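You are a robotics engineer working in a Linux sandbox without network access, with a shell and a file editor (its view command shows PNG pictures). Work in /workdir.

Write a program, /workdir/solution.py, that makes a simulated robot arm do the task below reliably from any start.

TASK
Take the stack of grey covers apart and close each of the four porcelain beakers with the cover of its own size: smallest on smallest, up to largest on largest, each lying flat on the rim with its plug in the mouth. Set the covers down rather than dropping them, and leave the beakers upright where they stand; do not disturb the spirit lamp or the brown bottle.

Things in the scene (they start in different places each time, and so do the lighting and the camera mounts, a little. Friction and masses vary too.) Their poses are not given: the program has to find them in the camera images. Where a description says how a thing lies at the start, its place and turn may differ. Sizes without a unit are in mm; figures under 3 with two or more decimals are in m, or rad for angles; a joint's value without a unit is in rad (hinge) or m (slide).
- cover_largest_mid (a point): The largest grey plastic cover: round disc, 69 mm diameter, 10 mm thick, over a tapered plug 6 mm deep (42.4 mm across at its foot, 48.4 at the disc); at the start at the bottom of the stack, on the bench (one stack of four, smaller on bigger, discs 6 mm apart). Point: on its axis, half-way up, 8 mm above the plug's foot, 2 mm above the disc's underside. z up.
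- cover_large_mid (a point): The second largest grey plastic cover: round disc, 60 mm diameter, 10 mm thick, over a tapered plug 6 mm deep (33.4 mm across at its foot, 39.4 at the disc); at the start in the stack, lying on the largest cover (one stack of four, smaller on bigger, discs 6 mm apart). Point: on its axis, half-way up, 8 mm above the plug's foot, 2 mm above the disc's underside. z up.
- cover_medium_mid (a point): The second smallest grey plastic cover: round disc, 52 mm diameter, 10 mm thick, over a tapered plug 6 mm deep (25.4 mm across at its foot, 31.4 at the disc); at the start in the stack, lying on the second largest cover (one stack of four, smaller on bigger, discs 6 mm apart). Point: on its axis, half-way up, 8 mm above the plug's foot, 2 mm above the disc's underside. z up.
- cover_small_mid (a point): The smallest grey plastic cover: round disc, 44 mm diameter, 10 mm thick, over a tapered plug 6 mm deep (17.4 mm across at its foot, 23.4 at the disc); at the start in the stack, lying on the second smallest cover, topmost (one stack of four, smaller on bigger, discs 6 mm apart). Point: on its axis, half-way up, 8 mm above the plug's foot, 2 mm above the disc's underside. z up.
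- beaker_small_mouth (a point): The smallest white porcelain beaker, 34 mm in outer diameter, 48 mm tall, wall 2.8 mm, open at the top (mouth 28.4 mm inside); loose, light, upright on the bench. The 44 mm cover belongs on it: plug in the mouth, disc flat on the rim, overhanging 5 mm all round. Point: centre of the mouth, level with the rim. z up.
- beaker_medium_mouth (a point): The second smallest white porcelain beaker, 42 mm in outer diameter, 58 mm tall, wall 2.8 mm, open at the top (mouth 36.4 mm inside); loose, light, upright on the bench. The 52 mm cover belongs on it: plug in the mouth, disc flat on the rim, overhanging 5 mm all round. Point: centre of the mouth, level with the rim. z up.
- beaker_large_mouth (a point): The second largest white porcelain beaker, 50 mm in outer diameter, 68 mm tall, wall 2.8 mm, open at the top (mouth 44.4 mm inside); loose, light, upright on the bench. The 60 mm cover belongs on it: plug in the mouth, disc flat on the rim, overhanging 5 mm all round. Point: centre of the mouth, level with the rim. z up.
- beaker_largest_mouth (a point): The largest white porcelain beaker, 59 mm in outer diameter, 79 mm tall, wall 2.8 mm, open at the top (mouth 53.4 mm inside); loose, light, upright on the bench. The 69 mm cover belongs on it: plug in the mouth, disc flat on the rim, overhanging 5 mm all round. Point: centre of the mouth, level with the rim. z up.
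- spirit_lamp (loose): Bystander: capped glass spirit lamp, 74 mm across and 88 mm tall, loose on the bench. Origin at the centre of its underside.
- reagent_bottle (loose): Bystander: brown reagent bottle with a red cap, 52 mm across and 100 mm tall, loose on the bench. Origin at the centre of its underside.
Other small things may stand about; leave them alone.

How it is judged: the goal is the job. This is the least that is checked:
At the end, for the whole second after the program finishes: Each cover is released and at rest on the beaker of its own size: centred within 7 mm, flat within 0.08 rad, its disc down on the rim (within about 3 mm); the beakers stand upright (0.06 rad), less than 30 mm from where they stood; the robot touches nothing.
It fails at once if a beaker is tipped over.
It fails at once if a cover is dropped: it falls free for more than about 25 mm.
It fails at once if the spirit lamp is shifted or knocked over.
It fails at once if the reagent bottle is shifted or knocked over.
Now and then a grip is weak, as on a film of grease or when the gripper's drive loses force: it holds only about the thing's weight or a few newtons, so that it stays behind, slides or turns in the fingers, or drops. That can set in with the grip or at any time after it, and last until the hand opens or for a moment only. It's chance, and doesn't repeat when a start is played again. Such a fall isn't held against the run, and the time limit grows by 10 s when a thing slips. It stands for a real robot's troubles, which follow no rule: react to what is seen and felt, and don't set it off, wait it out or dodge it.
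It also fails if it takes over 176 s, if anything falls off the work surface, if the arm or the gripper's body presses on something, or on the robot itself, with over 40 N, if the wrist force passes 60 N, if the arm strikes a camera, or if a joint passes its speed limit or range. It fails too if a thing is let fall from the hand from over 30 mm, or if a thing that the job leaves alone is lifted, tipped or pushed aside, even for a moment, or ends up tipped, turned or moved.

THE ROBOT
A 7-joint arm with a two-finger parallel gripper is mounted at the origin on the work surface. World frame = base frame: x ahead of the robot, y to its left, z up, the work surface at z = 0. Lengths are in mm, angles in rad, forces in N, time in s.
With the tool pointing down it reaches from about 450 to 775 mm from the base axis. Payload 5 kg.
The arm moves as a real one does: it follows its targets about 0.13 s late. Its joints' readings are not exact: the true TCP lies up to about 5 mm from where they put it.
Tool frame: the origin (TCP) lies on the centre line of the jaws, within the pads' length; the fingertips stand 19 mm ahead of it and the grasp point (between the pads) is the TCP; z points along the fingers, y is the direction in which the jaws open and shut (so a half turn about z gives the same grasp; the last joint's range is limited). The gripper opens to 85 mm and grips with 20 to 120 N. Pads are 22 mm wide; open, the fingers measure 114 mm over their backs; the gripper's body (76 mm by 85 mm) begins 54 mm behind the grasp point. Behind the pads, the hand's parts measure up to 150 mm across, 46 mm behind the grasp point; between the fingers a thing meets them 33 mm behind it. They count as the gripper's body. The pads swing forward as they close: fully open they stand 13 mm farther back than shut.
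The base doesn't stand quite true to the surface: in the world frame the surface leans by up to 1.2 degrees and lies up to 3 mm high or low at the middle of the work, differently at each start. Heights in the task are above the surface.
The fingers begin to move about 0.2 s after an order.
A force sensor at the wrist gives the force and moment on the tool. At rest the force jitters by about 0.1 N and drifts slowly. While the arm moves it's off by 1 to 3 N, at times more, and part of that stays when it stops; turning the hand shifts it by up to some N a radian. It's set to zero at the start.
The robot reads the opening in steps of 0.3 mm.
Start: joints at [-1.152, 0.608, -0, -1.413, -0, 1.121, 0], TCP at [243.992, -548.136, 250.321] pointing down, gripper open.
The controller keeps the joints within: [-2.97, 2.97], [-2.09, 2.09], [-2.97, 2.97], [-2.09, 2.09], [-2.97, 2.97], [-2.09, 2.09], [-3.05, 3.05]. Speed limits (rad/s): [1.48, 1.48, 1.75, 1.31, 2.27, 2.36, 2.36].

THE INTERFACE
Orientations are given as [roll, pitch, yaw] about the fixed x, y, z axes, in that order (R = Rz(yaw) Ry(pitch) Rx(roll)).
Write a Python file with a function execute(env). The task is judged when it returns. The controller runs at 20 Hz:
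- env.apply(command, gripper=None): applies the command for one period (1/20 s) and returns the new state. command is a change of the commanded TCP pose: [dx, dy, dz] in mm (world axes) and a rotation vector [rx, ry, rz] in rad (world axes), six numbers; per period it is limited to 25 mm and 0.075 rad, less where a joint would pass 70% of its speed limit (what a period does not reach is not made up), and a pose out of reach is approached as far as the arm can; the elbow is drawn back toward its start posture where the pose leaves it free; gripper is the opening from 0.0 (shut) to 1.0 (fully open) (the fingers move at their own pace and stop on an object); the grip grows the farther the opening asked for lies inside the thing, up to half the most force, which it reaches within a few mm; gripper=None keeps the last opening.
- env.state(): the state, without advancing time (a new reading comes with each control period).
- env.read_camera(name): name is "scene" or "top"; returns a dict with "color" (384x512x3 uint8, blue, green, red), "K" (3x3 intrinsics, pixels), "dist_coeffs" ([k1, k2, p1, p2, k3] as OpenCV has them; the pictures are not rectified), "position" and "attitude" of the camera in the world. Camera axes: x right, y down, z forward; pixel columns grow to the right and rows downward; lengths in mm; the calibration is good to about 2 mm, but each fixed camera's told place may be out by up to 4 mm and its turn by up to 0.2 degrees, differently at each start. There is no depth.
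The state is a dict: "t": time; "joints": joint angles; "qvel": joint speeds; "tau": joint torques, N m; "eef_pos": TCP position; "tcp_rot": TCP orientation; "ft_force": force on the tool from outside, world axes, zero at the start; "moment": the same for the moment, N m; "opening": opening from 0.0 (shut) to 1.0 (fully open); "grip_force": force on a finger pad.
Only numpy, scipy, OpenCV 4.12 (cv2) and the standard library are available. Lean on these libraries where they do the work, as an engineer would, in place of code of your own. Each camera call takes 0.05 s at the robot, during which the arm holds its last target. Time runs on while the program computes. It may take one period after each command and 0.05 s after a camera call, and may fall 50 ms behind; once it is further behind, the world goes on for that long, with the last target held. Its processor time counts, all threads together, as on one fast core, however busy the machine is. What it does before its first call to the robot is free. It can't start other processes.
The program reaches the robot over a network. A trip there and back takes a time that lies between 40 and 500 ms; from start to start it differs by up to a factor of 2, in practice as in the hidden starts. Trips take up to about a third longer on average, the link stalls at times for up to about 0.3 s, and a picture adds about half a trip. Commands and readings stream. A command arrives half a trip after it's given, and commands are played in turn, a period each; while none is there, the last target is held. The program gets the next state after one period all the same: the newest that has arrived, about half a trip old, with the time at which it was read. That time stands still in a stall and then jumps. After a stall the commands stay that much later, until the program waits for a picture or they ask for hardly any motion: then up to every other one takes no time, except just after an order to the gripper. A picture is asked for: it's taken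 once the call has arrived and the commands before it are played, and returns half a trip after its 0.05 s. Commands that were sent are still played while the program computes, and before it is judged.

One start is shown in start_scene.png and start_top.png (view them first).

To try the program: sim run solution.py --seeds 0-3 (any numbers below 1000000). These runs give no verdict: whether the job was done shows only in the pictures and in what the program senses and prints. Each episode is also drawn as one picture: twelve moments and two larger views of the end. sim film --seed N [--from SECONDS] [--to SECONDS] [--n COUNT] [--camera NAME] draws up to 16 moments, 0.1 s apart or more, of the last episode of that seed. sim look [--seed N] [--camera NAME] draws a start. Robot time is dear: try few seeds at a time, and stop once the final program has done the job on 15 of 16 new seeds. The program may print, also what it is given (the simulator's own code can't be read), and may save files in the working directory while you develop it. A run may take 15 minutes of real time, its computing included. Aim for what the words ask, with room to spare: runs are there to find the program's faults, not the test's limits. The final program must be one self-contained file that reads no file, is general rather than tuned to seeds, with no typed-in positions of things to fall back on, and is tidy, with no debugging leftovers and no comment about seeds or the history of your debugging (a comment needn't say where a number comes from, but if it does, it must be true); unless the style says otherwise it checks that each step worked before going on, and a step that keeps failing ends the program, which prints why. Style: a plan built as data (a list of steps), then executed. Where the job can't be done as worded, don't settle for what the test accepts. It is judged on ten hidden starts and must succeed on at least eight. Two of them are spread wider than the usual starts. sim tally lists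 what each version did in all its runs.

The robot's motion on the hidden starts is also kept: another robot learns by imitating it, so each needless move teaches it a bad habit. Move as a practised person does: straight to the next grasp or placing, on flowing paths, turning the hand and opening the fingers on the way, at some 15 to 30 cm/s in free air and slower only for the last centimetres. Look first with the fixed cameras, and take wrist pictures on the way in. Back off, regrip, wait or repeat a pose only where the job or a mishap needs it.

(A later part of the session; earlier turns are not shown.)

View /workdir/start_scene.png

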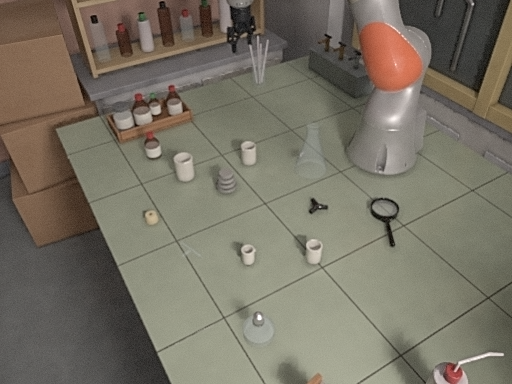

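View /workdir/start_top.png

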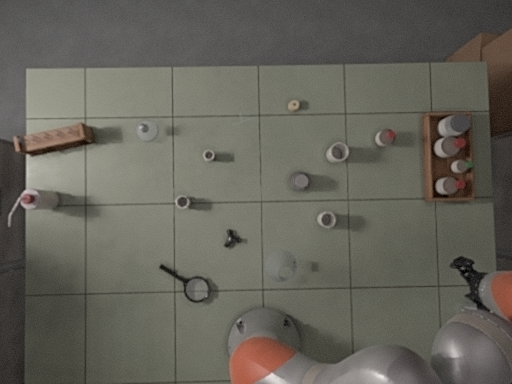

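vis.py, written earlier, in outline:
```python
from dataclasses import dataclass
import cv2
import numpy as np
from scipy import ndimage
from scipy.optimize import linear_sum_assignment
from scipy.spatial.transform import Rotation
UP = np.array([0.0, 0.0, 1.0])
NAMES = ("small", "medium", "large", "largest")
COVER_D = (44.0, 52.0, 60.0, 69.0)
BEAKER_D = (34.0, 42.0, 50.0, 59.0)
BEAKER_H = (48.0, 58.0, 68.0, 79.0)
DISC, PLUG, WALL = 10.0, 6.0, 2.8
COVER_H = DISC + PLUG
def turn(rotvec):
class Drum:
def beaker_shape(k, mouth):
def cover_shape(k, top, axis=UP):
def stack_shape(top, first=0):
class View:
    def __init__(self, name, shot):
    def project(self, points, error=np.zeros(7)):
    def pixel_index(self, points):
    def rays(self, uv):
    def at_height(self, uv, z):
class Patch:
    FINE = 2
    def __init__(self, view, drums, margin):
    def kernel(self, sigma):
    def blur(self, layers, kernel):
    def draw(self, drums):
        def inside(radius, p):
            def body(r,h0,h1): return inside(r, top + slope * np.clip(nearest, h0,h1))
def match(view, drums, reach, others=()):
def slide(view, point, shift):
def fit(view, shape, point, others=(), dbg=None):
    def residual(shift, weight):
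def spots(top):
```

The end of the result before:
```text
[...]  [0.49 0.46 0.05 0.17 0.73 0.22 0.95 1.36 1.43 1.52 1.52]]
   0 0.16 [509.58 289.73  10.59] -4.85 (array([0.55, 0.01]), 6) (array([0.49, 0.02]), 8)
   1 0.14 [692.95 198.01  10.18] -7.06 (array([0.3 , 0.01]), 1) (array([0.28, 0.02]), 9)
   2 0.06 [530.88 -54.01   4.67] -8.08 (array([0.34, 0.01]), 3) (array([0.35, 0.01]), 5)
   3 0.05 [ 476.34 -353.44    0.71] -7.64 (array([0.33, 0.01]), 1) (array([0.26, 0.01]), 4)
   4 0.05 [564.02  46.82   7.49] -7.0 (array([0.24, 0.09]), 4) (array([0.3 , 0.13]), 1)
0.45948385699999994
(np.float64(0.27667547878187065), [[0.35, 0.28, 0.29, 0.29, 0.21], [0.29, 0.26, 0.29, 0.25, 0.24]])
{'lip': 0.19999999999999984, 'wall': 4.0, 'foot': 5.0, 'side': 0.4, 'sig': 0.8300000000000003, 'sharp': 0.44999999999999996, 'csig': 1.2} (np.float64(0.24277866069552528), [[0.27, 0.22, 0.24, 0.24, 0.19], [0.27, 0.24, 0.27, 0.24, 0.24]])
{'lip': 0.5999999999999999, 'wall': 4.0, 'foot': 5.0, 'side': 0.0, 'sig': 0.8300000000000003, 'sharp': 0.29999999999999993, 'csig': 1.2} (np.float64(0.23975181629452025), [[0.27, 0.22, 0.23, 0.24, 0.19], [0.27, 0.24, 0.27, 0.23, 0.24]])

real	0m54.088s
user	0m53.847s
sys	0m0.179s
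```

```bash
cd /workdir; sed -i "s/^SHAPE=.*/SHAPE=dict(lip=.6,wall=4.,foot=5.,side=0.,sig=.8,sharp=.3,csig=1.2)/" vis.py
cp vis.py exp1.py; cat >> exp1.py <<'E'

import pickle,time
def tip(w): return 19-57.2+np.sqrt(57.5**2-(w/2-5.5)**2)
def execute(env):
    log=[];pics=[]
    s=env.state(); cmd=np.r_[s['eef_pos'],s['tcp_rot'][2]]
    def step(p,g=None,tag=''):
        nonlocal cmd,s
        d=p-cmd; s=env.apply([*d[:3],0,0,d[3]],g); cmd=p.copy(); log.append((tag,cmd.copy(),s))
    def go(p,T,g=None,tag='go'):
        a=cmd.copy();n=int(T*20)
        for i in range(1,n+1):
            u=i/n;step(a+(np.array(p)-a)*(u**3*(10-15*u+6*u*u)),g,tag)
    def pic(tag):
        t=env.state()['t'];c=env.read_camera('scene');st=env.state();pics.append((tag,c,st,env.read_camera('top')));print(tag,t,st['t'],(st['eef_pos']-cmd[:3]).round(2))
    def down(v,maxd,tag):
        f0=s['ft_force'][2]
        for i in range(int(maxd/v*20)):
            step(cmd-[0,0,v/20,0],None,tag)
            if s['ft_force'][2]-f0>4:break
        go(cmd,.8,None,tag)
    pic('start')
    top,scene=View('top',pics[0][3]),View('scene',pics[0][1])
    t=time.process_time()
    kinds,cost,f,cols=survey(top,scene);P=[]
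    for i in range(5):
        o=[fit(v,kinds[i][0],f[i][j])[0] for j,v in enumerate((top,scene))]
        a,b=top.rays(o[0])[0],scene.rays(o[1])[0]
        l=np.linalg.lstsq(np.c_[a,-b],scene.eye-top.eye,rcond=None)[0]
        P.append(top.eye+l[0]*a)
    print(P,time.process_time()-t)
    S=P[4];yaw=1.1
    go([*S[:2],200,yaw],4.5,20/85);go([*S[:2],S[2]+tip(20)+15,yaw],1.5);go(cmd,.5)
    pic('pre')
    down(8,35,'touch')
    z=[l[2]['eef_pos'][2] for l in log if l[0]=='touch' and l[2]['ft_force'][2]-log[-60][2]['ft_force'][2]>2.5]
    z=s['eef_pos'][2];ztop=z-tip(20);print('ztop',ztop,S[2])
    go([*S[:2],z+2,yaw],.4)
    for k in range(2):
        w=COVER_D[k];go(cmd,.8,(w+22)/85,'open')
        if k: go([*S[:2],170,yaw],2)
        go([*S[:2],ztop-16*k-9+tip(w),yaw],1.5);go(cmd,1.2,(w-6)/85,'close');pic('grasp')
        zc=cmd[2]
        go([*S[:2],170,yaw],1.3);pic('lift');B=P[k]
        zs=B[2]+(ztop-S[2])+1+tip(w)
        go([*B[:2],170,yaw],2);go([*B[:2],zs+30,yaw],1.2);pic('h30');go([*B[:2],zs+12,yaw],.7);pic('h12')
        print('seat expected',zs);down(8,18,'seat');print(s['eef_pos'],s['ft_force'],s['moment']);pic('seat')
        go(cmd,.8,(w+16)/85,'rel');pic('rel');go([*B[:2],170,yaw],1.2);pic('up')
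    pickle.dump((log,pics),open('data/exp1.pkl','wb'))
E
sim run exp1.py --seeds 3
python3 - <<'E'
import pickle,numpy as np
np.set_printoptions(linewidth=200,precision=2,suppress=True)
log,pics=pickle.load(open('data/exp1.pkl','rb'))
last=None
for i,(tag,c,s) in enumerate(log):
    if tag in('touch','seat','close','rel') and i<520 or i%10==0 and i<130: print(i,tag,round(s['t'],2),c[2].round(2),s['eef_pos']-c[:3],s['eef_pos'][2].round(2),s['ft_force'],round(s['opening']*85,1),round(s['grip_force'],1))
E
```

```text
seed 3: stopped at 9.96 s: the force at the wrist passed 60 N (9.96 s, 0.33 s of it while the program computed)
  peaks (forces smoothed over 0.04 s; joint_speed as a share of its limit): {'wrist_N': 61.55, 'joint_speed': 0.23}
  printed:
    start 0.0 0.1917 [-0.    0.01 -0.  ]
    [array([554.55095624,  57.08968364,  43.58314307]), array([536.36381197, 219.11910938,  55.74562994]), array([ 506.66461845, -243.65692364,   60.43744981]), array([633.81410426, -73.56697016,  75.3453031 ]), array([463.67671309, -79.69432415,  59.58727457])] 0.40753292500000005
    pre 7.2667 7.5833 [0.   0.   0.01]
seed 3 drawn, picture: /workdir/pics/film_9_3.png
1 run
Traceback (most recent call last):
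  File "<stdin>", line 3, in <module>
FileNotFoundError: [Errno 2] No such file or directory: 'data/exp1.pkl'
```

```bash
cd /workdir; python3 - <<'E'
s=open('exp1.py').read()
s=s.replace("cmd=p.copy(); log.append((tag,cmd.copy(),s))","cmd=p.copy(); log.append((tag,cmd.copy(),s))\n        if tag in('touch','seat','close','rel'): print(tag,round(s['t'],2),cmd[2].round(2),(s['eef_pos']-cmd[:3]).round(2),s['eef_pos'][2].round(2),s['ft_force'].round(1),round(s['opening']*85,1),round(s['grip_force'],1))")
s=s.replace("down(8,35","down(2,35").replace("tip(20)+15","tip(20)+3").replace("down(8,18","down(2,18").replace("zs+12","zs+7").replace("range(2):\n        w","range(1):\n        w").replace("f0>4","f0>3")
open('exp1.py','w').write(s)
E
sim run exp1.py --seeds 3
```

View /workdir/pics/film_9_3.png

```text
seed 3: ran (28.57 s, 0.33 s of it while the program computed)
  peaks (forces smoothed over 0.04 s; joint_speed as a share of its limit): {'wrist_N': 20.93, 'joint_speed': 0.23}
  printed:
    start 0.0 0.1917 [-0.    0.01 -0.  ]
    [array([554.55095624,  57.08968364,  43.58314307]), array([536.36381197, 219.11910938,  55.74562994]), array([ 506.66461845, -243.65692364,   60.43744981]), array([633.81410426, -73.56697016,  75.3453031 ]), array([463.67671309, -79.69432415,  59.58727457])] 0.430222794
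    pre 7.2667 7.5833 [0.   0.   0.01]
    touch 7.88 81.61 [-0.01 -0.01  0.1 ] 81.71 [-0.6 -0.7 -0.2] 20.1 0.0
    touch 7.93 81.51 [-0.  -0.   0.2] 81.71 [-0.5 -0.7 -0.2] 20.1 0.0
    touch 7.98 81.41 [-0.   0.   0.3] 81.71 [-0.7 -0.6 -0.4] 20.1 0.0
    touch 8.03 81.31 [-0.   0.   0.4] 81.71 [-0.6 -0.7 -0.2] 20.1 0.0
    touch 8.09 81.21 [-0.   -0.03  0.45] 81.66 [-0.6 -0.6 -0.2] 20.1 0.0
    touch 8.15 81.11 [-0.   -0.    0.48] 81.59 [-0.6 -0.7 -0.4] 20.1 0.0
    touch 8.18 81.01 [-0.   -0.01  0.53] 81.54 [-0.5 -1.  -0.4] 20.1 0.0
    touch 8.24 80.91 [-0.01 -0.01  0.52] 81.44 [-0.6 -0.7 -0.6] 20.1 0.0
    touch 8.29 80.81 [-0.02 -0.01  0.53] 81.34 [-0.6 -0.6 -0.4] 20.1 0.0
    touch 8.34 80.71 [ 0.   -0.    0.54] 81.25 [-0.6 -0.8 -0.3] 20.1 0.1
    touch 8.39 80.61 [ 0.01 -0.    0.54] 81.15 [-0.5 -0.9  0.1] 20.1 0.2
    touch 8.43 80.51 [ 0.02 -0.    0.57] 81.08 [-0.4 -0.8  0.1] 20.1 0.2
    touch 8.5 80.41 [ 0.03 -0.    0.54] 80.95 [-0.7 -0.7  1.5] 20.1 1.1
    touch 8.53 80.31 [ 0.05 -0.01  0.61] 80.92 [-0.6 -0.6  2.6] 20.1 1.6
    touch 8.6 80.21 [ 0.09 -0.01  0.62] 80.83 [-1.1 -0.3  6.2] 20.1 3.4
    touch 8.65 80.21 [ 0.11 -0.02  0.56] 80.77 [-1.6 -0.3  9.1] 20.1 4.8
    touch 8.7 80.21 [ 0.14 -0.02  0.5 ] 80.71 [-2.2 -0.2 11.8] 20.1 6.2
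    touch 8.74 80.21 [ 0.16 -0.03  0.46] 80.67 [-2.5 -0.  14.4] 20.1 7.5
    touch 8.78 80.21 [ 0.17 -0.03  0.42] 80.63 [-3.   0.  16.3] 20.1 8.5
    touch 8.84 80.21 [ 0.19 -0.04  0.38] 80.6 [-3.6 -0.1 18.9] 20.1 9.8
    touch 8.9 80.21 [ 0.2  -0.04  0.37] 80.58 [-3.7 -0.  19.7] 20.1 10.2
    touch 8.95 80.21 [ 0.2  -0.04  0.37] 80.58 [-3.9  0.  20.1] 20.1 10.3
    touch 9.0 80.21 [ 0.2  -0.05  0.36] 80.57 [-3.6 -0.  19.9] 20.1 10.3
    touch 9.03 80.21 [ 0.2  -0.04  0.36] 80.58 [-3.8  0.2 19.9] 20.1 10.3
    touch 9.09 80.21 [ 0.2  -0.05  0.36] 80.57 [-3.9  0.  20. ] 20.1 10.3
    touch 9.13 80.21 [ 0.2  -0.04  0.36] 80.57 [-3.7  0.  19.8] 20.1 10.3
    touch 9.18 80.21 [ 0.21 -0.05  0.37] 80.58 [-3.8  0.  19.9] 20.1 10.3
    touch 9.24 80.21 [ 0.21 -0.05  0.36] 80.57 [-3.9  0.1 20. ] 20.1 10.3
    touch 9.28 80.21 [ 0.2  -0.04  0.36] 80.57 [-3.7  0.  19.9] 20.1 10.3
    touch 9.34 80.21 [ 0.21 -0.04  0.36] 80.57 [-3.9  0.1 19.8] 20.1 10.3
    touch 9.38 80.21 [ 0.2  -0.04  0.36] 80.57 [-3.7  0.1 19.8] 20.1 10.2
    ztop 61.446274232783345 59.58727456619704
    close 12.14 69.33 [-0.01  0.    0.66] 69.99 [-0.3 -0.2 -0.6] 65.9 0.0
    close 12.18 69.33 [-0.02  0.01  0.48] 69.81 [-0.2 -0.2 -0.3] 65.9 0.0
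    close 12.23 69.33 [-0.01 -0.    0.26] 69.58 [-0.5 -0.6 -0.5] 65.9 0.0
    close 12.3 69.33 [-0.01 -0.    0.11] 69.44 [-0.5 -0.3 -0.5] 65.9 0.0
    close 12.34 69.33 [-0.01 -0.    0.06] 69.38 [-0.5 -0.5 -0.6] 65.9 0.0
    close 12.38 69.33 [-0.01 -0.    0.04] 69.36 [-0.6 -0.4 -0.4] 65.9 0.0
    close 12.45 69.33 [0.   0.01 0.01] 69.34 [-0.4 -0.6 -0.4] 65.9 0.0
    close 12.5 69.33 [-0.   -0.    0.01] 69.34 [-0.4 -0.4 -0.4] 65.3 0.0
    close 12.53 69.33 [-0.01  0.01  0.01] 69.33 [-0.5 -0.4 -0.7] 62.4 0.0
    close 12.57 69.33 [-0.  0.  0.] 69.33 [-0.4 -0.4 -0.5] 56.8 0.0
    close 12.63 69.33 [-0.01  0.   -0.  ] 69.32 [-0.5 -0.3 -0.6] 46.7 0.0
    close 12.68 69.33 [ 0.04 -0.01  0.07] 69.4 [-3.   0.7 27.3] 41.4 58.6
    close 12.74 69.33 [ 0.12 -0.01  0.28] 69.61 [-3.9  0.3 17.5] 41.1 58.2
    close 12.8 69.33 [ 0.11 -0.01  0.28] 69.61 [-3.7  0.2 17. ] 41.1 58.3
    close 12.84 69.33 [ 0.11 -0.01  0.29] 69.62 [-3.7  0.4 17.1] 41.1 58.3
    close 12.88 69.33 [ 0.12 -0.01  0.29] 69.62 [-3.7  0.3 16.9] 41.1 58.3
    close 12.94 69.33 [ 0.11 -0.    0.29] 69.62 [-3.6  0.3 17.1] 41.1 58.3
    close 12.98 69.33 [ 0.11 -0.    0.29] 69.61 [-3.7  0.2 17. ] 41.1 58.3
    close 13.04 69.33 [ 0.11 -0.01  0.28] 69.61 [-3.8  0.3 17.1] 41.1 58.3
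    close 13.08 69.33 [ 0.12 -0.01  0.29] 69.62 [-3.8  0.3 17. ] 41.1 58.3
    close 13.13 69.33 [ 0.12 -0.01  0.29] 69.62 [-3.7  0.2 17. ] 41.1 58.3
    close 13.17 69.33 [ 0.1  -0.    0.28] 69.61 [-3.8  0.3 17.1] 41.1 58.3
    close 13.25 69.33 [ 0.12 -0.01  0.29] 69.61 [-3.6  0.3 17. ] 41.1 58.3
    close 13.28 69.33 [0.11 0.   0.28] 69.61 [-4.   0.1 17. ] 41.1 58.3
    grasp 13.275 13.575 [0.11 0.   0.28]
    lift 14.9333 15.5917 [ 0.01 -0.   -0.2 ]
    h30 19.0417 19.325 [-0.05  0.    0.21]
    h12 20.3167 20.5667 [-0.06 -0.    0.29]
    seat expected 63.323900148723425
    seat 20.88 70.22 [-0.01 -0.    0.1 ] 70.32 [-0.3 -0.2 -0.8] 41.1 60.6
    seat 20.92 70.12 [-0.02 -0.    0.2 ] 70.32 [-0.4 -0.3 -0.6] 41.1 60.6
    seat 20.96 70.02 [-0.02 -0.01  0.29] 70.32 [-0.4 -0.4 -0.6] 41.1 60.6
    seat 21.02 69.92 [-0.02 -0.01  0.39] 70.31 [-0.5 -0.3 -0.8] 41.1 60.6
    seat 21.07 69.82 [-0.01  0.    0.47] 70.3 [-0.3 -0.5 -0.8] 41.1 60.6
    seat 21.11 69.72 [-0.01  0.01  0.53] 70.25 [-0.5 -0.3 -0.6] 41.1 60.6
    seat 21.18 69.62 [-0.01  0.01  0.5 ] 70.13 [-0.4 -0.3 -0.8] 41.1 60.6
    seat 21.21 69.52 [-0.01 -0.01  0.56] 70.08 [-0.2 -0.4 -0.8] 41.1 60.6
    seat 21.27 69.42 [-0.01  0.    0.53] 69.96 [-0.4 -0.5 -0.6] 41.1 60.6
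    seat 21.33 69.32 [-0.01 -0.    0.51] 69.84 [-0.5 -0.5 -0.6] 41.1 60.6
    seat 21.37 69.22 [-0.01  0.    0.54] 69.77 [-0.3 -0.4 -0.5] 41.1 60.6
    seat 21.43 69.12 [-0.01 -0.01  0.52] 69.64 [-0.3 -0.4 -0.5] 41.1 60.6
    seat 21.48 69.02 [-0.02 -0.    0.51] 69.54 [-0.2 -0.6 -0.7] 41.1 60.6
    seat 21.51 68.92 [-0.01  0.    0.57] 69.5 [-0.3 -0.5 -0.4] 41.1 60.6
    seat 21.57 68.82 [-0.01 -0.    0.53] 69.35 [-0.4 -0.4 -0.5] 41.1 60.6
    seat 21.63 68.72 [-0.    0.    0.52] 69.24 [-0.5 -0.5 -0.5] 41.1 60.6
    seat 21.68 68.62 [-0.01 -0.    0.53] 69.15 [-0.5 -0.5 -0.4] 41.1 60.6
    seat 21.73 68.52 [-0.01 -0.01  0.53] 69.06 [-0.2 -0.5 -0.2] 41.1 60.6
    seat 21.77 68.42 [-0.01 -0.01  0.53] 68.96 [-0.3 -0.4 -0.4] 41.1 60.6
    seat 21.83 68.32 [-0.01  0.    0.52] 68.85 [-0.4 -0.5 -0.1] 41.1 60.6
    seat 21.88 68.22 [-0.02 -0.01  0.52] 68.75 [-0.  -0.3 -0.3] 41.1 60.6
    seat 21.93 68.12 [-0.01 -0.    0.54] 68.66 [-0.4 -0.3 -0.3] 41.1 60.6
    seat 21.98 68.02 [-0.01 -0.    0.54] 68.57 [-0.3 -0.4 -0.3] 41.1 60.6
    seat 22.02 67.92 [-0.01 -0.    0.55] 68.48 [-0.4 -0.3 -0.5] 41.1 60.6
    seat 22.08 67.82 [-0.01 -0.    0.53] 68.36 [-0.3 -0.4 -0.6] 41.1 60.6
    seat 22.12 67.72 [-0.01  0.    0.55] 68.27 [-0.2 -0.5 -0.7] 41.1 60.6
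    seat 22.18 67.62 [-0.01 -0.    0.55] 68.17 [-0.3 -0.5 -0.4] 41.1 60.6
    seat 22.23 67.52 [-0.01  0.01  0.55] 68.07 [-0.4 -0.4 -0.4] 41.1 60.6
    seat 22.27 67.42 [-0.02 -0.    0.54] 67.97 [-0.4 -0.4 -0.5] 41.1 60.6
    seat 22.32 67.32 [-0.01 -0.01  0.57] 67.89 [-0.3 -0.3 -0.3] 41.1 60.6
    seat 22.38 67.22 [-0.01 -0.02  0.55] 67.77 [-0.3 -0.1 -0.3] 41.1 60.6
    seat 22.43 67.12 [-0.   -0.    0.54] 67.66 [-0.5 -0.3 -0.2] 41.1 60.6
    seat 22.48 67.02 [-0.02 -0.    0.55] 67.57 [-0.5 -0.2 -0.3] 41.1 60.6
    seat 22.52 66.92 [-0.01 -0.01  0.55] 67.47 [-0.3 -0.5 -0. ] 41.1 60.6
    seat 22.56 66.82 [-0.01 -0.    0.59] 67.41 [-0.4 -0.3 -0.3] 41.1 60.6
    seat 22.61 66.72 [-0.01 -0.01  0.58] 67.3 [-0.4 -0.5 -0.4] 41.1 60.6
    seat 22.67 66.62 [-0.01  0.    0.56] 67.19 [-0.4 -0.3 -0.1] 41.1 60.6
    seat 22.7 66.52 [-0.01  0.01  0.6 ] 67.12 [-0.6 -0.3 -0.2] 41.1 60.6
    seat 22.75 66.42 [-0.01 -0.01  0.6 ] 67.02 [-0.3 -0.3 -0.3] 41.1 60.6
    seat 22.83 66.32 [-0.01  0.    0.55] 66.87 [-0.9 -0.2  2.5] 41.1 60.7
    seat 22.88 66.32 [-0.    0.01  0.5 ] 66.83 [-1.7 -0.2  5.3] 41.1 60.9
    seat 22.93 66.32 [0.01 0.02 0.47] 66.79 [-1.9 -0.3  7.6] 41.1 61.1
    seat 22.96 66.32 [0.03 0.01 0.45] 66.77 [-2.5 -0.3  9.6] 41.1 61.3
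    seat 23.02 66.32 [0.07 0.03 0.4 ] 66.73 [-2.4 -0.5 12.1] 41.1 61.6
    seat 23.07 66.32 [0.1  0.03 0.38] 66.7 [-2.8 -0.3 13.8] 41.1 61.8
    seat 23.13 66.32 [0.12 0.03 0.37] 66.69 [-3.2 -0.4 14.5] 41.1 61.8
    seat 23.17 66.32 [0.13 0.02 0.36] 66.69 [-3.1 -0.3 14.5] 41.1 61.9
    seat 23.23 66.32 [0.14 0.04 0.36] 66.69 [-3.1 -0.2 14.8] 41.1 61.9
    seat 23.27 66.32 [0.13 0.04 0.36] 66.69 [-3.2 -0.4 14.8] 41.1 61.9
    seat 23.33 66.32 [0.13 0.04 0.36] 66.68 [-3.2 -0.4 15. ] 41.1 61.9
    seat 23.38 66.32 [0.13 0.03 0.36] 66.68 [-3.1 -0.4 14.9] 41.1 61.9
    seat 23.43 66.32 [0.14 0.03 0.36] 66.68 [-3.2 -0.4 14.8] 41.1 61.9
    seat 23.47 66.32 [0.13 0.03 0.36] 66.68 [-3.2 -0.3 14.9] 41.1 61.9
    seat 23.51 66.32 [0.13 0.03 0.36] 66.69 [-3.2 -0.5 14.8] 41.1 61.9
    seat 23.58 66.32 [0.13 0.04 0.36] 66.68 [-3.1 -0.5 14.9] 41.1 61.9
    seat 23.63 66.32 [0.14 0.04 0.37] 66.69 [-3.2 -0.4 15. ] 41.1 61.9
    [554.68817606  57.1272149   66.69243098] [-3.20200474 -0.42336923 15.0253369 ] [0.07996412 0.74603343 0.01584378]
    seat 23.6333 23.875 [0.13 0.04 0.36]
    rel 24.21 66.32 [0.14 0.02 0.36] 66.68 [-3.1 -0.5 15. ] 41.1 61.9
    rel 24.27 66.32 [0.14 0.02 0.36] 66.69 [-3.3 -0.5 14.8] 41.1 61.9
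    rel 24.31 66.32 [0.13 0.02 0.36] 66.68 [-3.2 -0.7 14.8] 41.1 61.9
    rel 24.38 66.32 [0.13 0.02 0.36] 66.68 [-3.2 -0.5 14.9] 41.1 61.9
    rel 24.43 66.32 [0.13 0.02 0.36] 66.68 [-3.4 -0.5 14.9] 41.1 61.9
    rel 24.48 66.32 [0.13 0.01 0.36] 66.69 [-3.2 -0.5 14.8] 41.1 61.9
    rel 24.52 66.32 [0.16 0.02 0.33] 66.65 [ 0.5 -0.1 -0.4] 42.6 16.7
    rel 24.57 66.32 [0.05 0.   0.1 ] 66.43 [-0.5 -0.  -0.1] 49.4 0.0
    rel 24.62 66.32 [0.01 0.01 0.03] 66.35 [-0.2 -0.1 -0. ] 56.5 0.0
    rel 24.67 66.32 [-0.01 -0.    0.01] 66.33 [-0.1 -0.2 -0.1] 60.0 0.0
    rel 24.72 66.32 [-0.01 -0.   -0.  ] 66.32 [-0.2 -0.1 -0.2] 60.0 0.0
    rel 24.77 66.32 [-0.01  0.   -0.  ] 66.32 [-0.2 -0.1 -0.2] 60.0 0.0
    rel 24.81 66.32 [-0.  0.  0.] 66.33 [-0.4 -0.1 -0.1] 60.0 0.0
    rel 24.87 66.32 [-0.   -0.01  0.  ] 66.32 [-0.3  0.  -0.2] 60.0 0.0
    rel 24.93 66.32 [-0.   -0.01 -0.  ] 66.32 [-0.4 -0.  -0.3] 60.0 0.0
    rel 24.98 66.32 [-0.   -0.01  0.  ] 66.33 [-0.1 -0.1 -0.1] 60.0 0.0
    rel 24.975 25.225 [-0.  0.  0.]
    up 26.675 26.95 [ 0.04 -0.01 -0.25]
seed 3 drawn, picture: /workdir/pics/film_10_3.png
1 run
```

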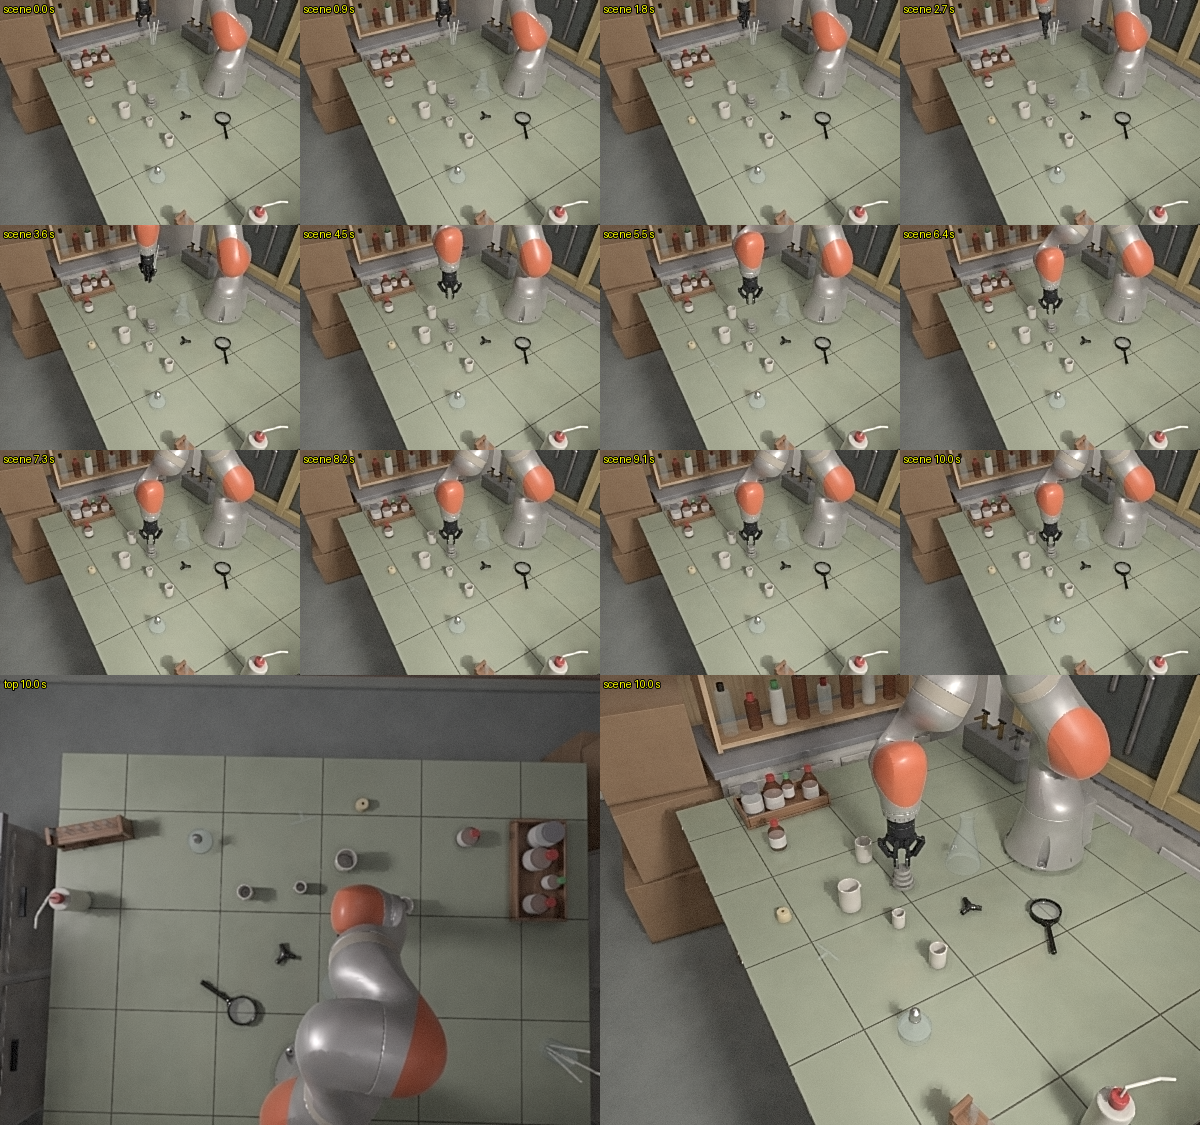

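```bash
cd /workdir; cat > v4.py <<'E'
import pickle
from vis import *
log,pics=pickle.load(open('data/exp1.pkl','rb'))
o=[]
for tag,c,st,t in pics[1:]:
    v=View('s',c);u,w=v.project(st['eef_pos'])[0].round().astype(int)
    a=cv2.resize(c['color'][w-20:w+35,u-22:u+22],None,fx=6,fy=6,interpolation=cv2.INTER_CUBIC)
    b=cv2.resize((60+v.ungreen[w-20:w+35,u-22:u+22]).clip(0,255).astype('uint8'),None,fx=6,fy=6)
    cv2.putText(a,tag,(0,20),0,.7,(0,0,255),2);o.append(np.vstack([a,cv2.cvtColor(b,8)]))
cv2.imwrite('a.png',np.hstack(o))
E
python3 v4.py
```

View /workdir/a.png

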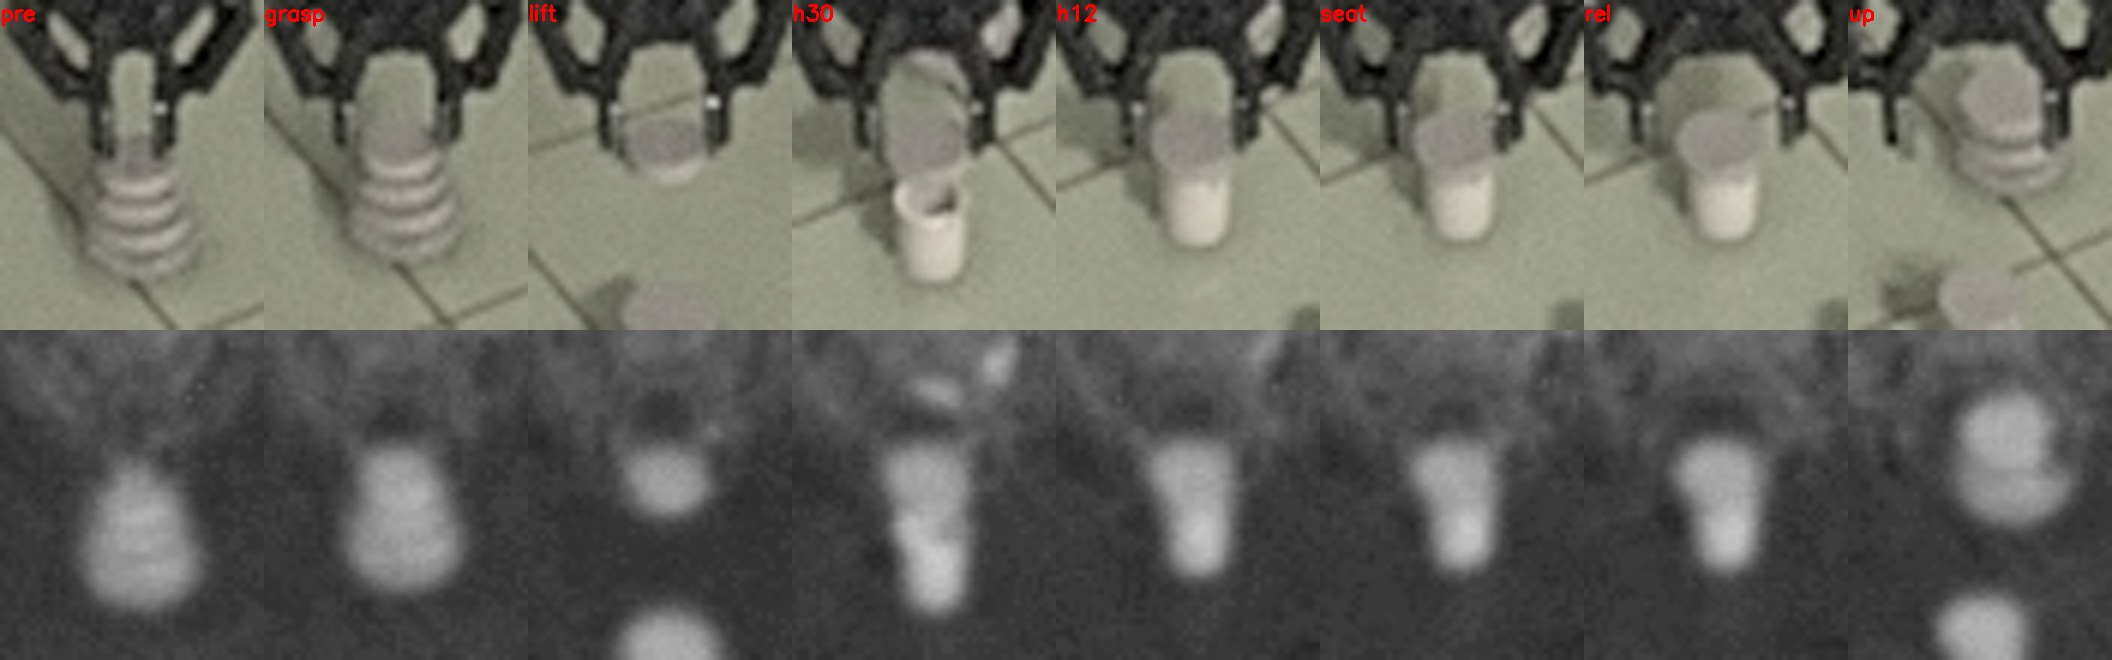

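```bash
cd /workdir; cat > t3.py <<'E'
import pickle,vis,sys
from vis import *
np.set_printoptions(linewidth=200,precision=2,suppress=True)
rng=np.random.default_rng(0)
Z=[];G=[];SD=[];IT=[];rows=[]
for s in range(8):
    d=pickle.load(open(f'data/s{s}.pkl','rb'))
    top,scene=View('top',d['top'][0]),View('scene',d['scene'][0])
    kinds,cost,f,cols=survey(top,scene)
    P=[];g=[];sd=[];row=[]
    for i in range(5):
        o=[]
        for j,n in enumerate(('top','scene')):
            others=[dd for m in range(5) if m!=i for dd in kinds[m][0](f[m][j])]
            uv=[]
            for r in range(4):
                v=View(n,d[n][r]);dbg=[];x=fit(v,kinds[i][0],slide(v,f[i][j],rng.uniform(-.7,.7,2)),others,dbg);uv.append(x[0]);IT.append(x[2])
            if i in(0,3,4) and j==1: im=np.zeros((46,110));x=np.hstack(dbg[:3])[:46,:110];im[:x.shape[0],:x.shape[1]]=x;row.append(im)
            o.append(np.mean(uv,0));sd.append(np.std(uv,0,ddof=1))
        a,b=top.rays(o[0])[0],scene.rays(o[1])[0]
        l=np.linalg.lstsq(np.c_[a,-b],scene.eye-top.eye,rcond=None)[0]
        pa,pb=top.eye+l[0]*a,scene.eye+l[1]*b
        P.append(pa-[0,0,kinds[i][1]]);n=np.cross(a,b);g.append((pb-pa)@n/np.linalg.norm(n))
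    rows.append(np.hstack(row))
    P=np.array(P);A=np.c_[P[:,:2],np.ones(5)]
    Z.append(P[:,2]-A@np.linalg.lstsq(A,P[:,2],rcond=None)[0]);G.append(g-A@np.linalg.lstsq(A,g,rcond=None)[0]);SD.append(sd)
print(np.c_[Z,G]);print(np.mean(Z,0),np.std(Z),np.std(G),np.mean(IT));print(np.mean(SD,0).T)
cv2.imwrite('a.png',cv2.resize(np.vstack(rows).clip(0,255).astype('uint8'),None,fx=5,fy=5,interpolation=0))
E
export OPENBLAS_NUM_THREADS=1; python3 t3.py
```

View /workdir/a.png

```text
[[-0.95  0.89 -0.15 -1.63  1.84  0.1  -0.07  0.28 -0.63  0.31]
 [-0.14  0.3   0.   -0.17  0.01  0.34 -0.24  0.11 -0.2  -0.01]
 [-0.68  0.2  -0.19  0.36  0.3   0.5   0.01 -0.09 -0.34 -0.09]
 [-0.84  0.06 -0.58  0.57  0.8  -0.58  0.2  -0.11  0.25  0.24]
 [-0.97 -0.4   1.   -0.06  0.43  0.51  0.07 -0.21 -0.18 -0.2 ]
 [ 0.43 -0.64 -0.78 -0.99  1.98 -0.14  0.23  0.15  0.18 -0.42]
 [ 0.84 -1.53  0.02 -0.04  0.7   0.08  0.1  -0.32  0.21 -0.07]
 [-0.11 -0.24 -0.84  0.05  1.14 -0.2  -0.2   0.27 -0.27  0.4 ]]
[-0.3  -0.17 -0.19 -0.24  0.9 ] 0.7861397443512842 0.2705480695183326 4.70625
[[0.06 0.06 0.06 0.04 0.03 0.02 0.04 0.03 0.08 0.08]
 [0.08 0.06 0.04 0.05 0.03 0.02 0.05 0.05 0.07 0.05]]
```

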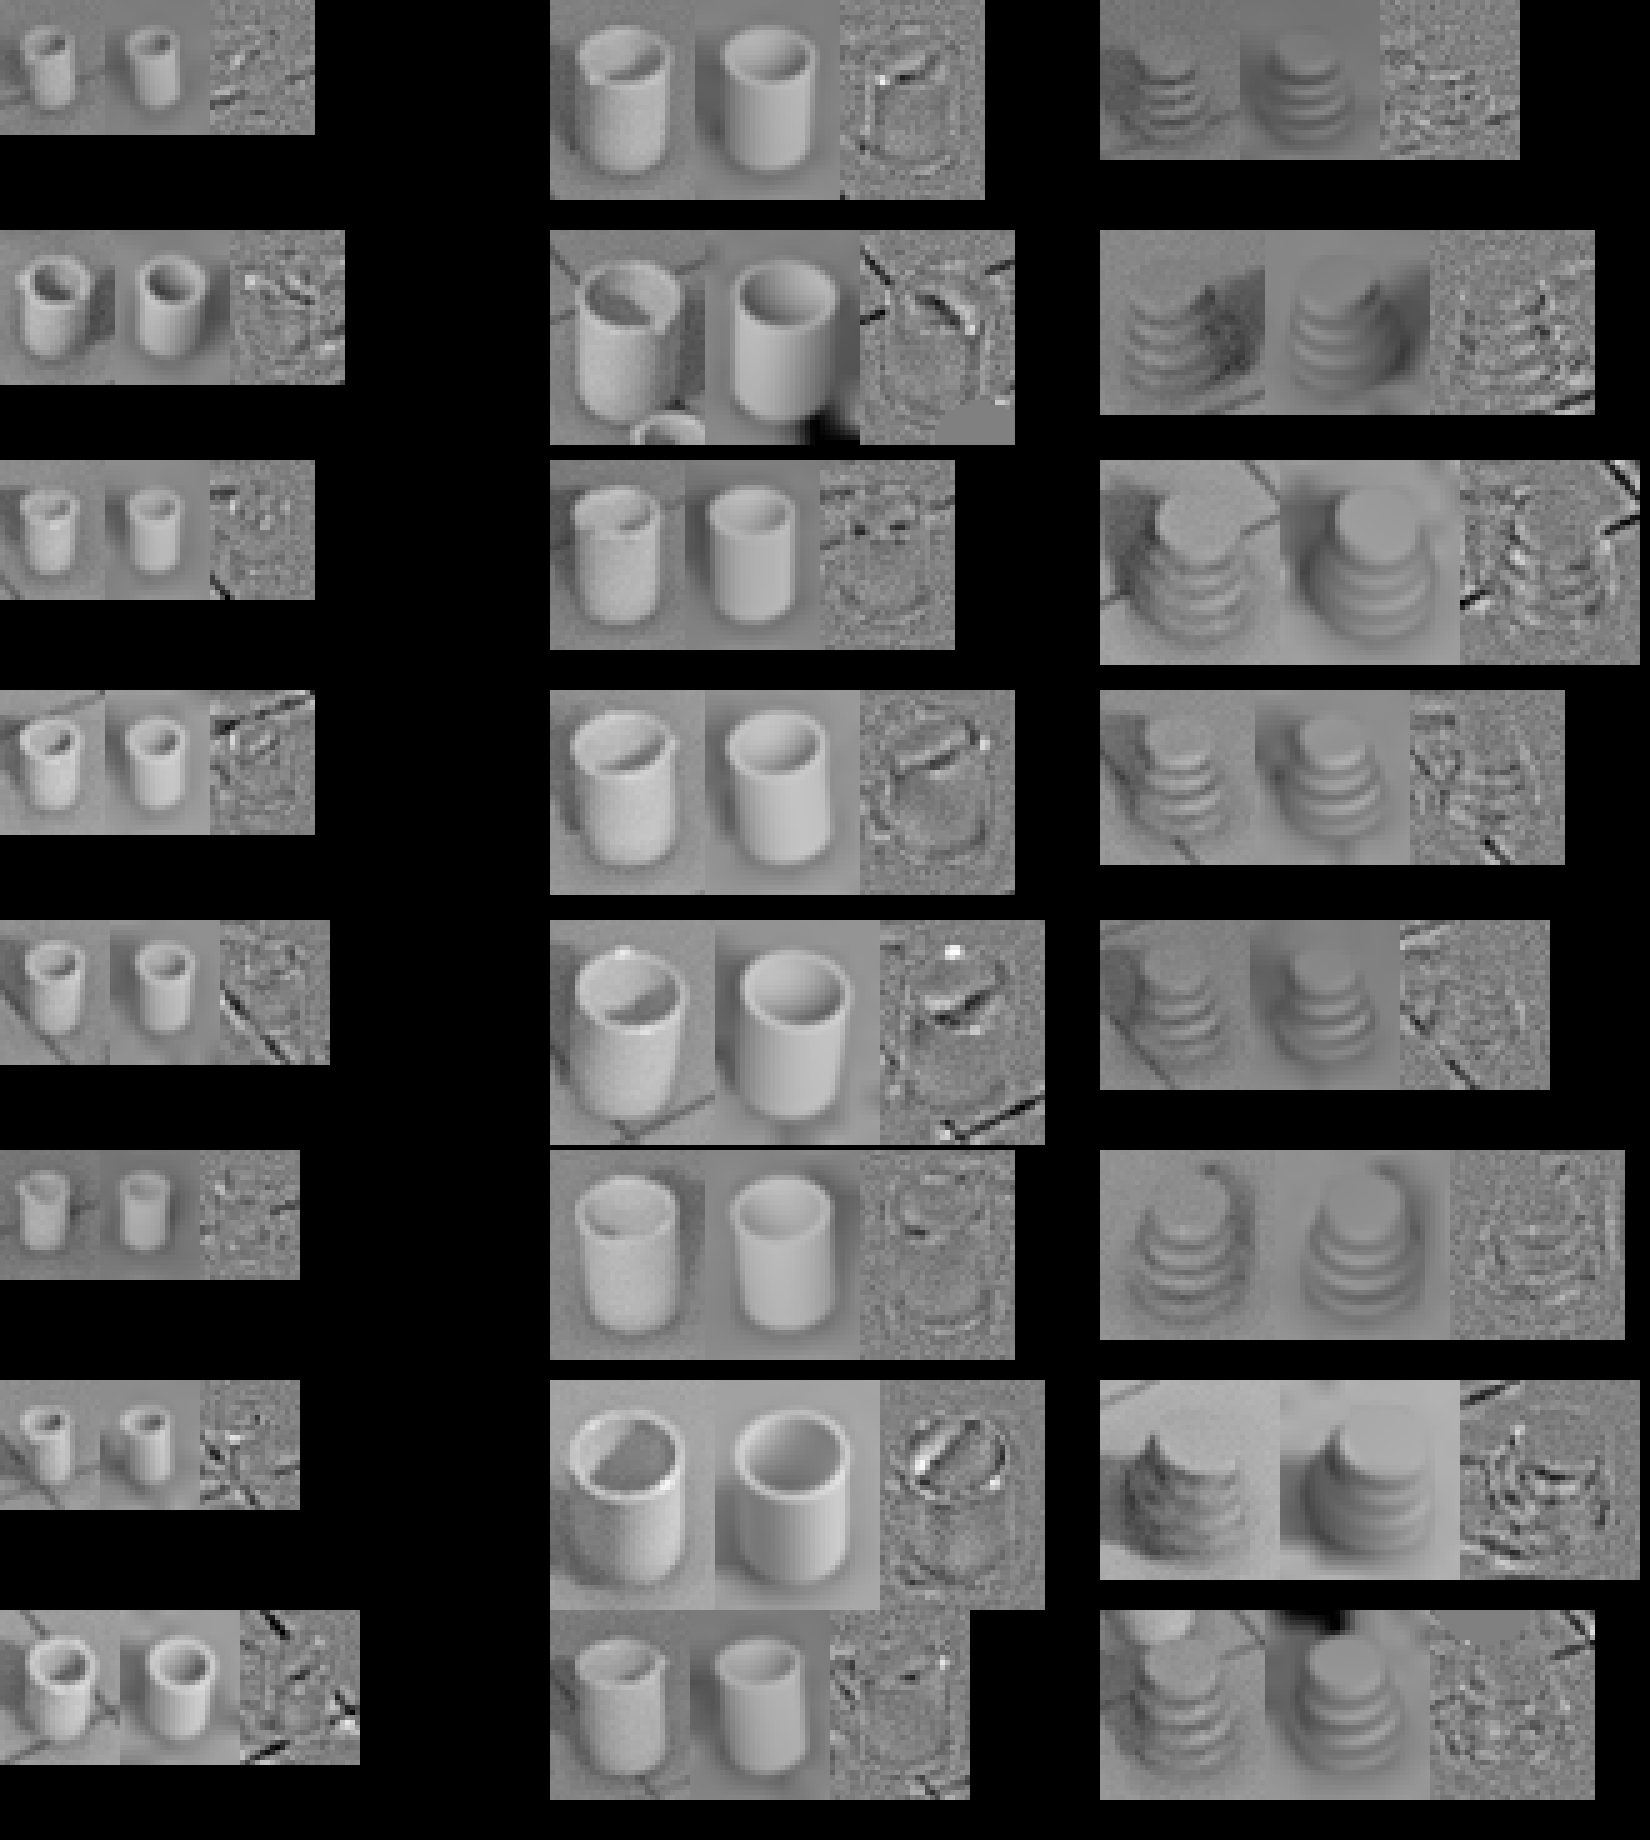

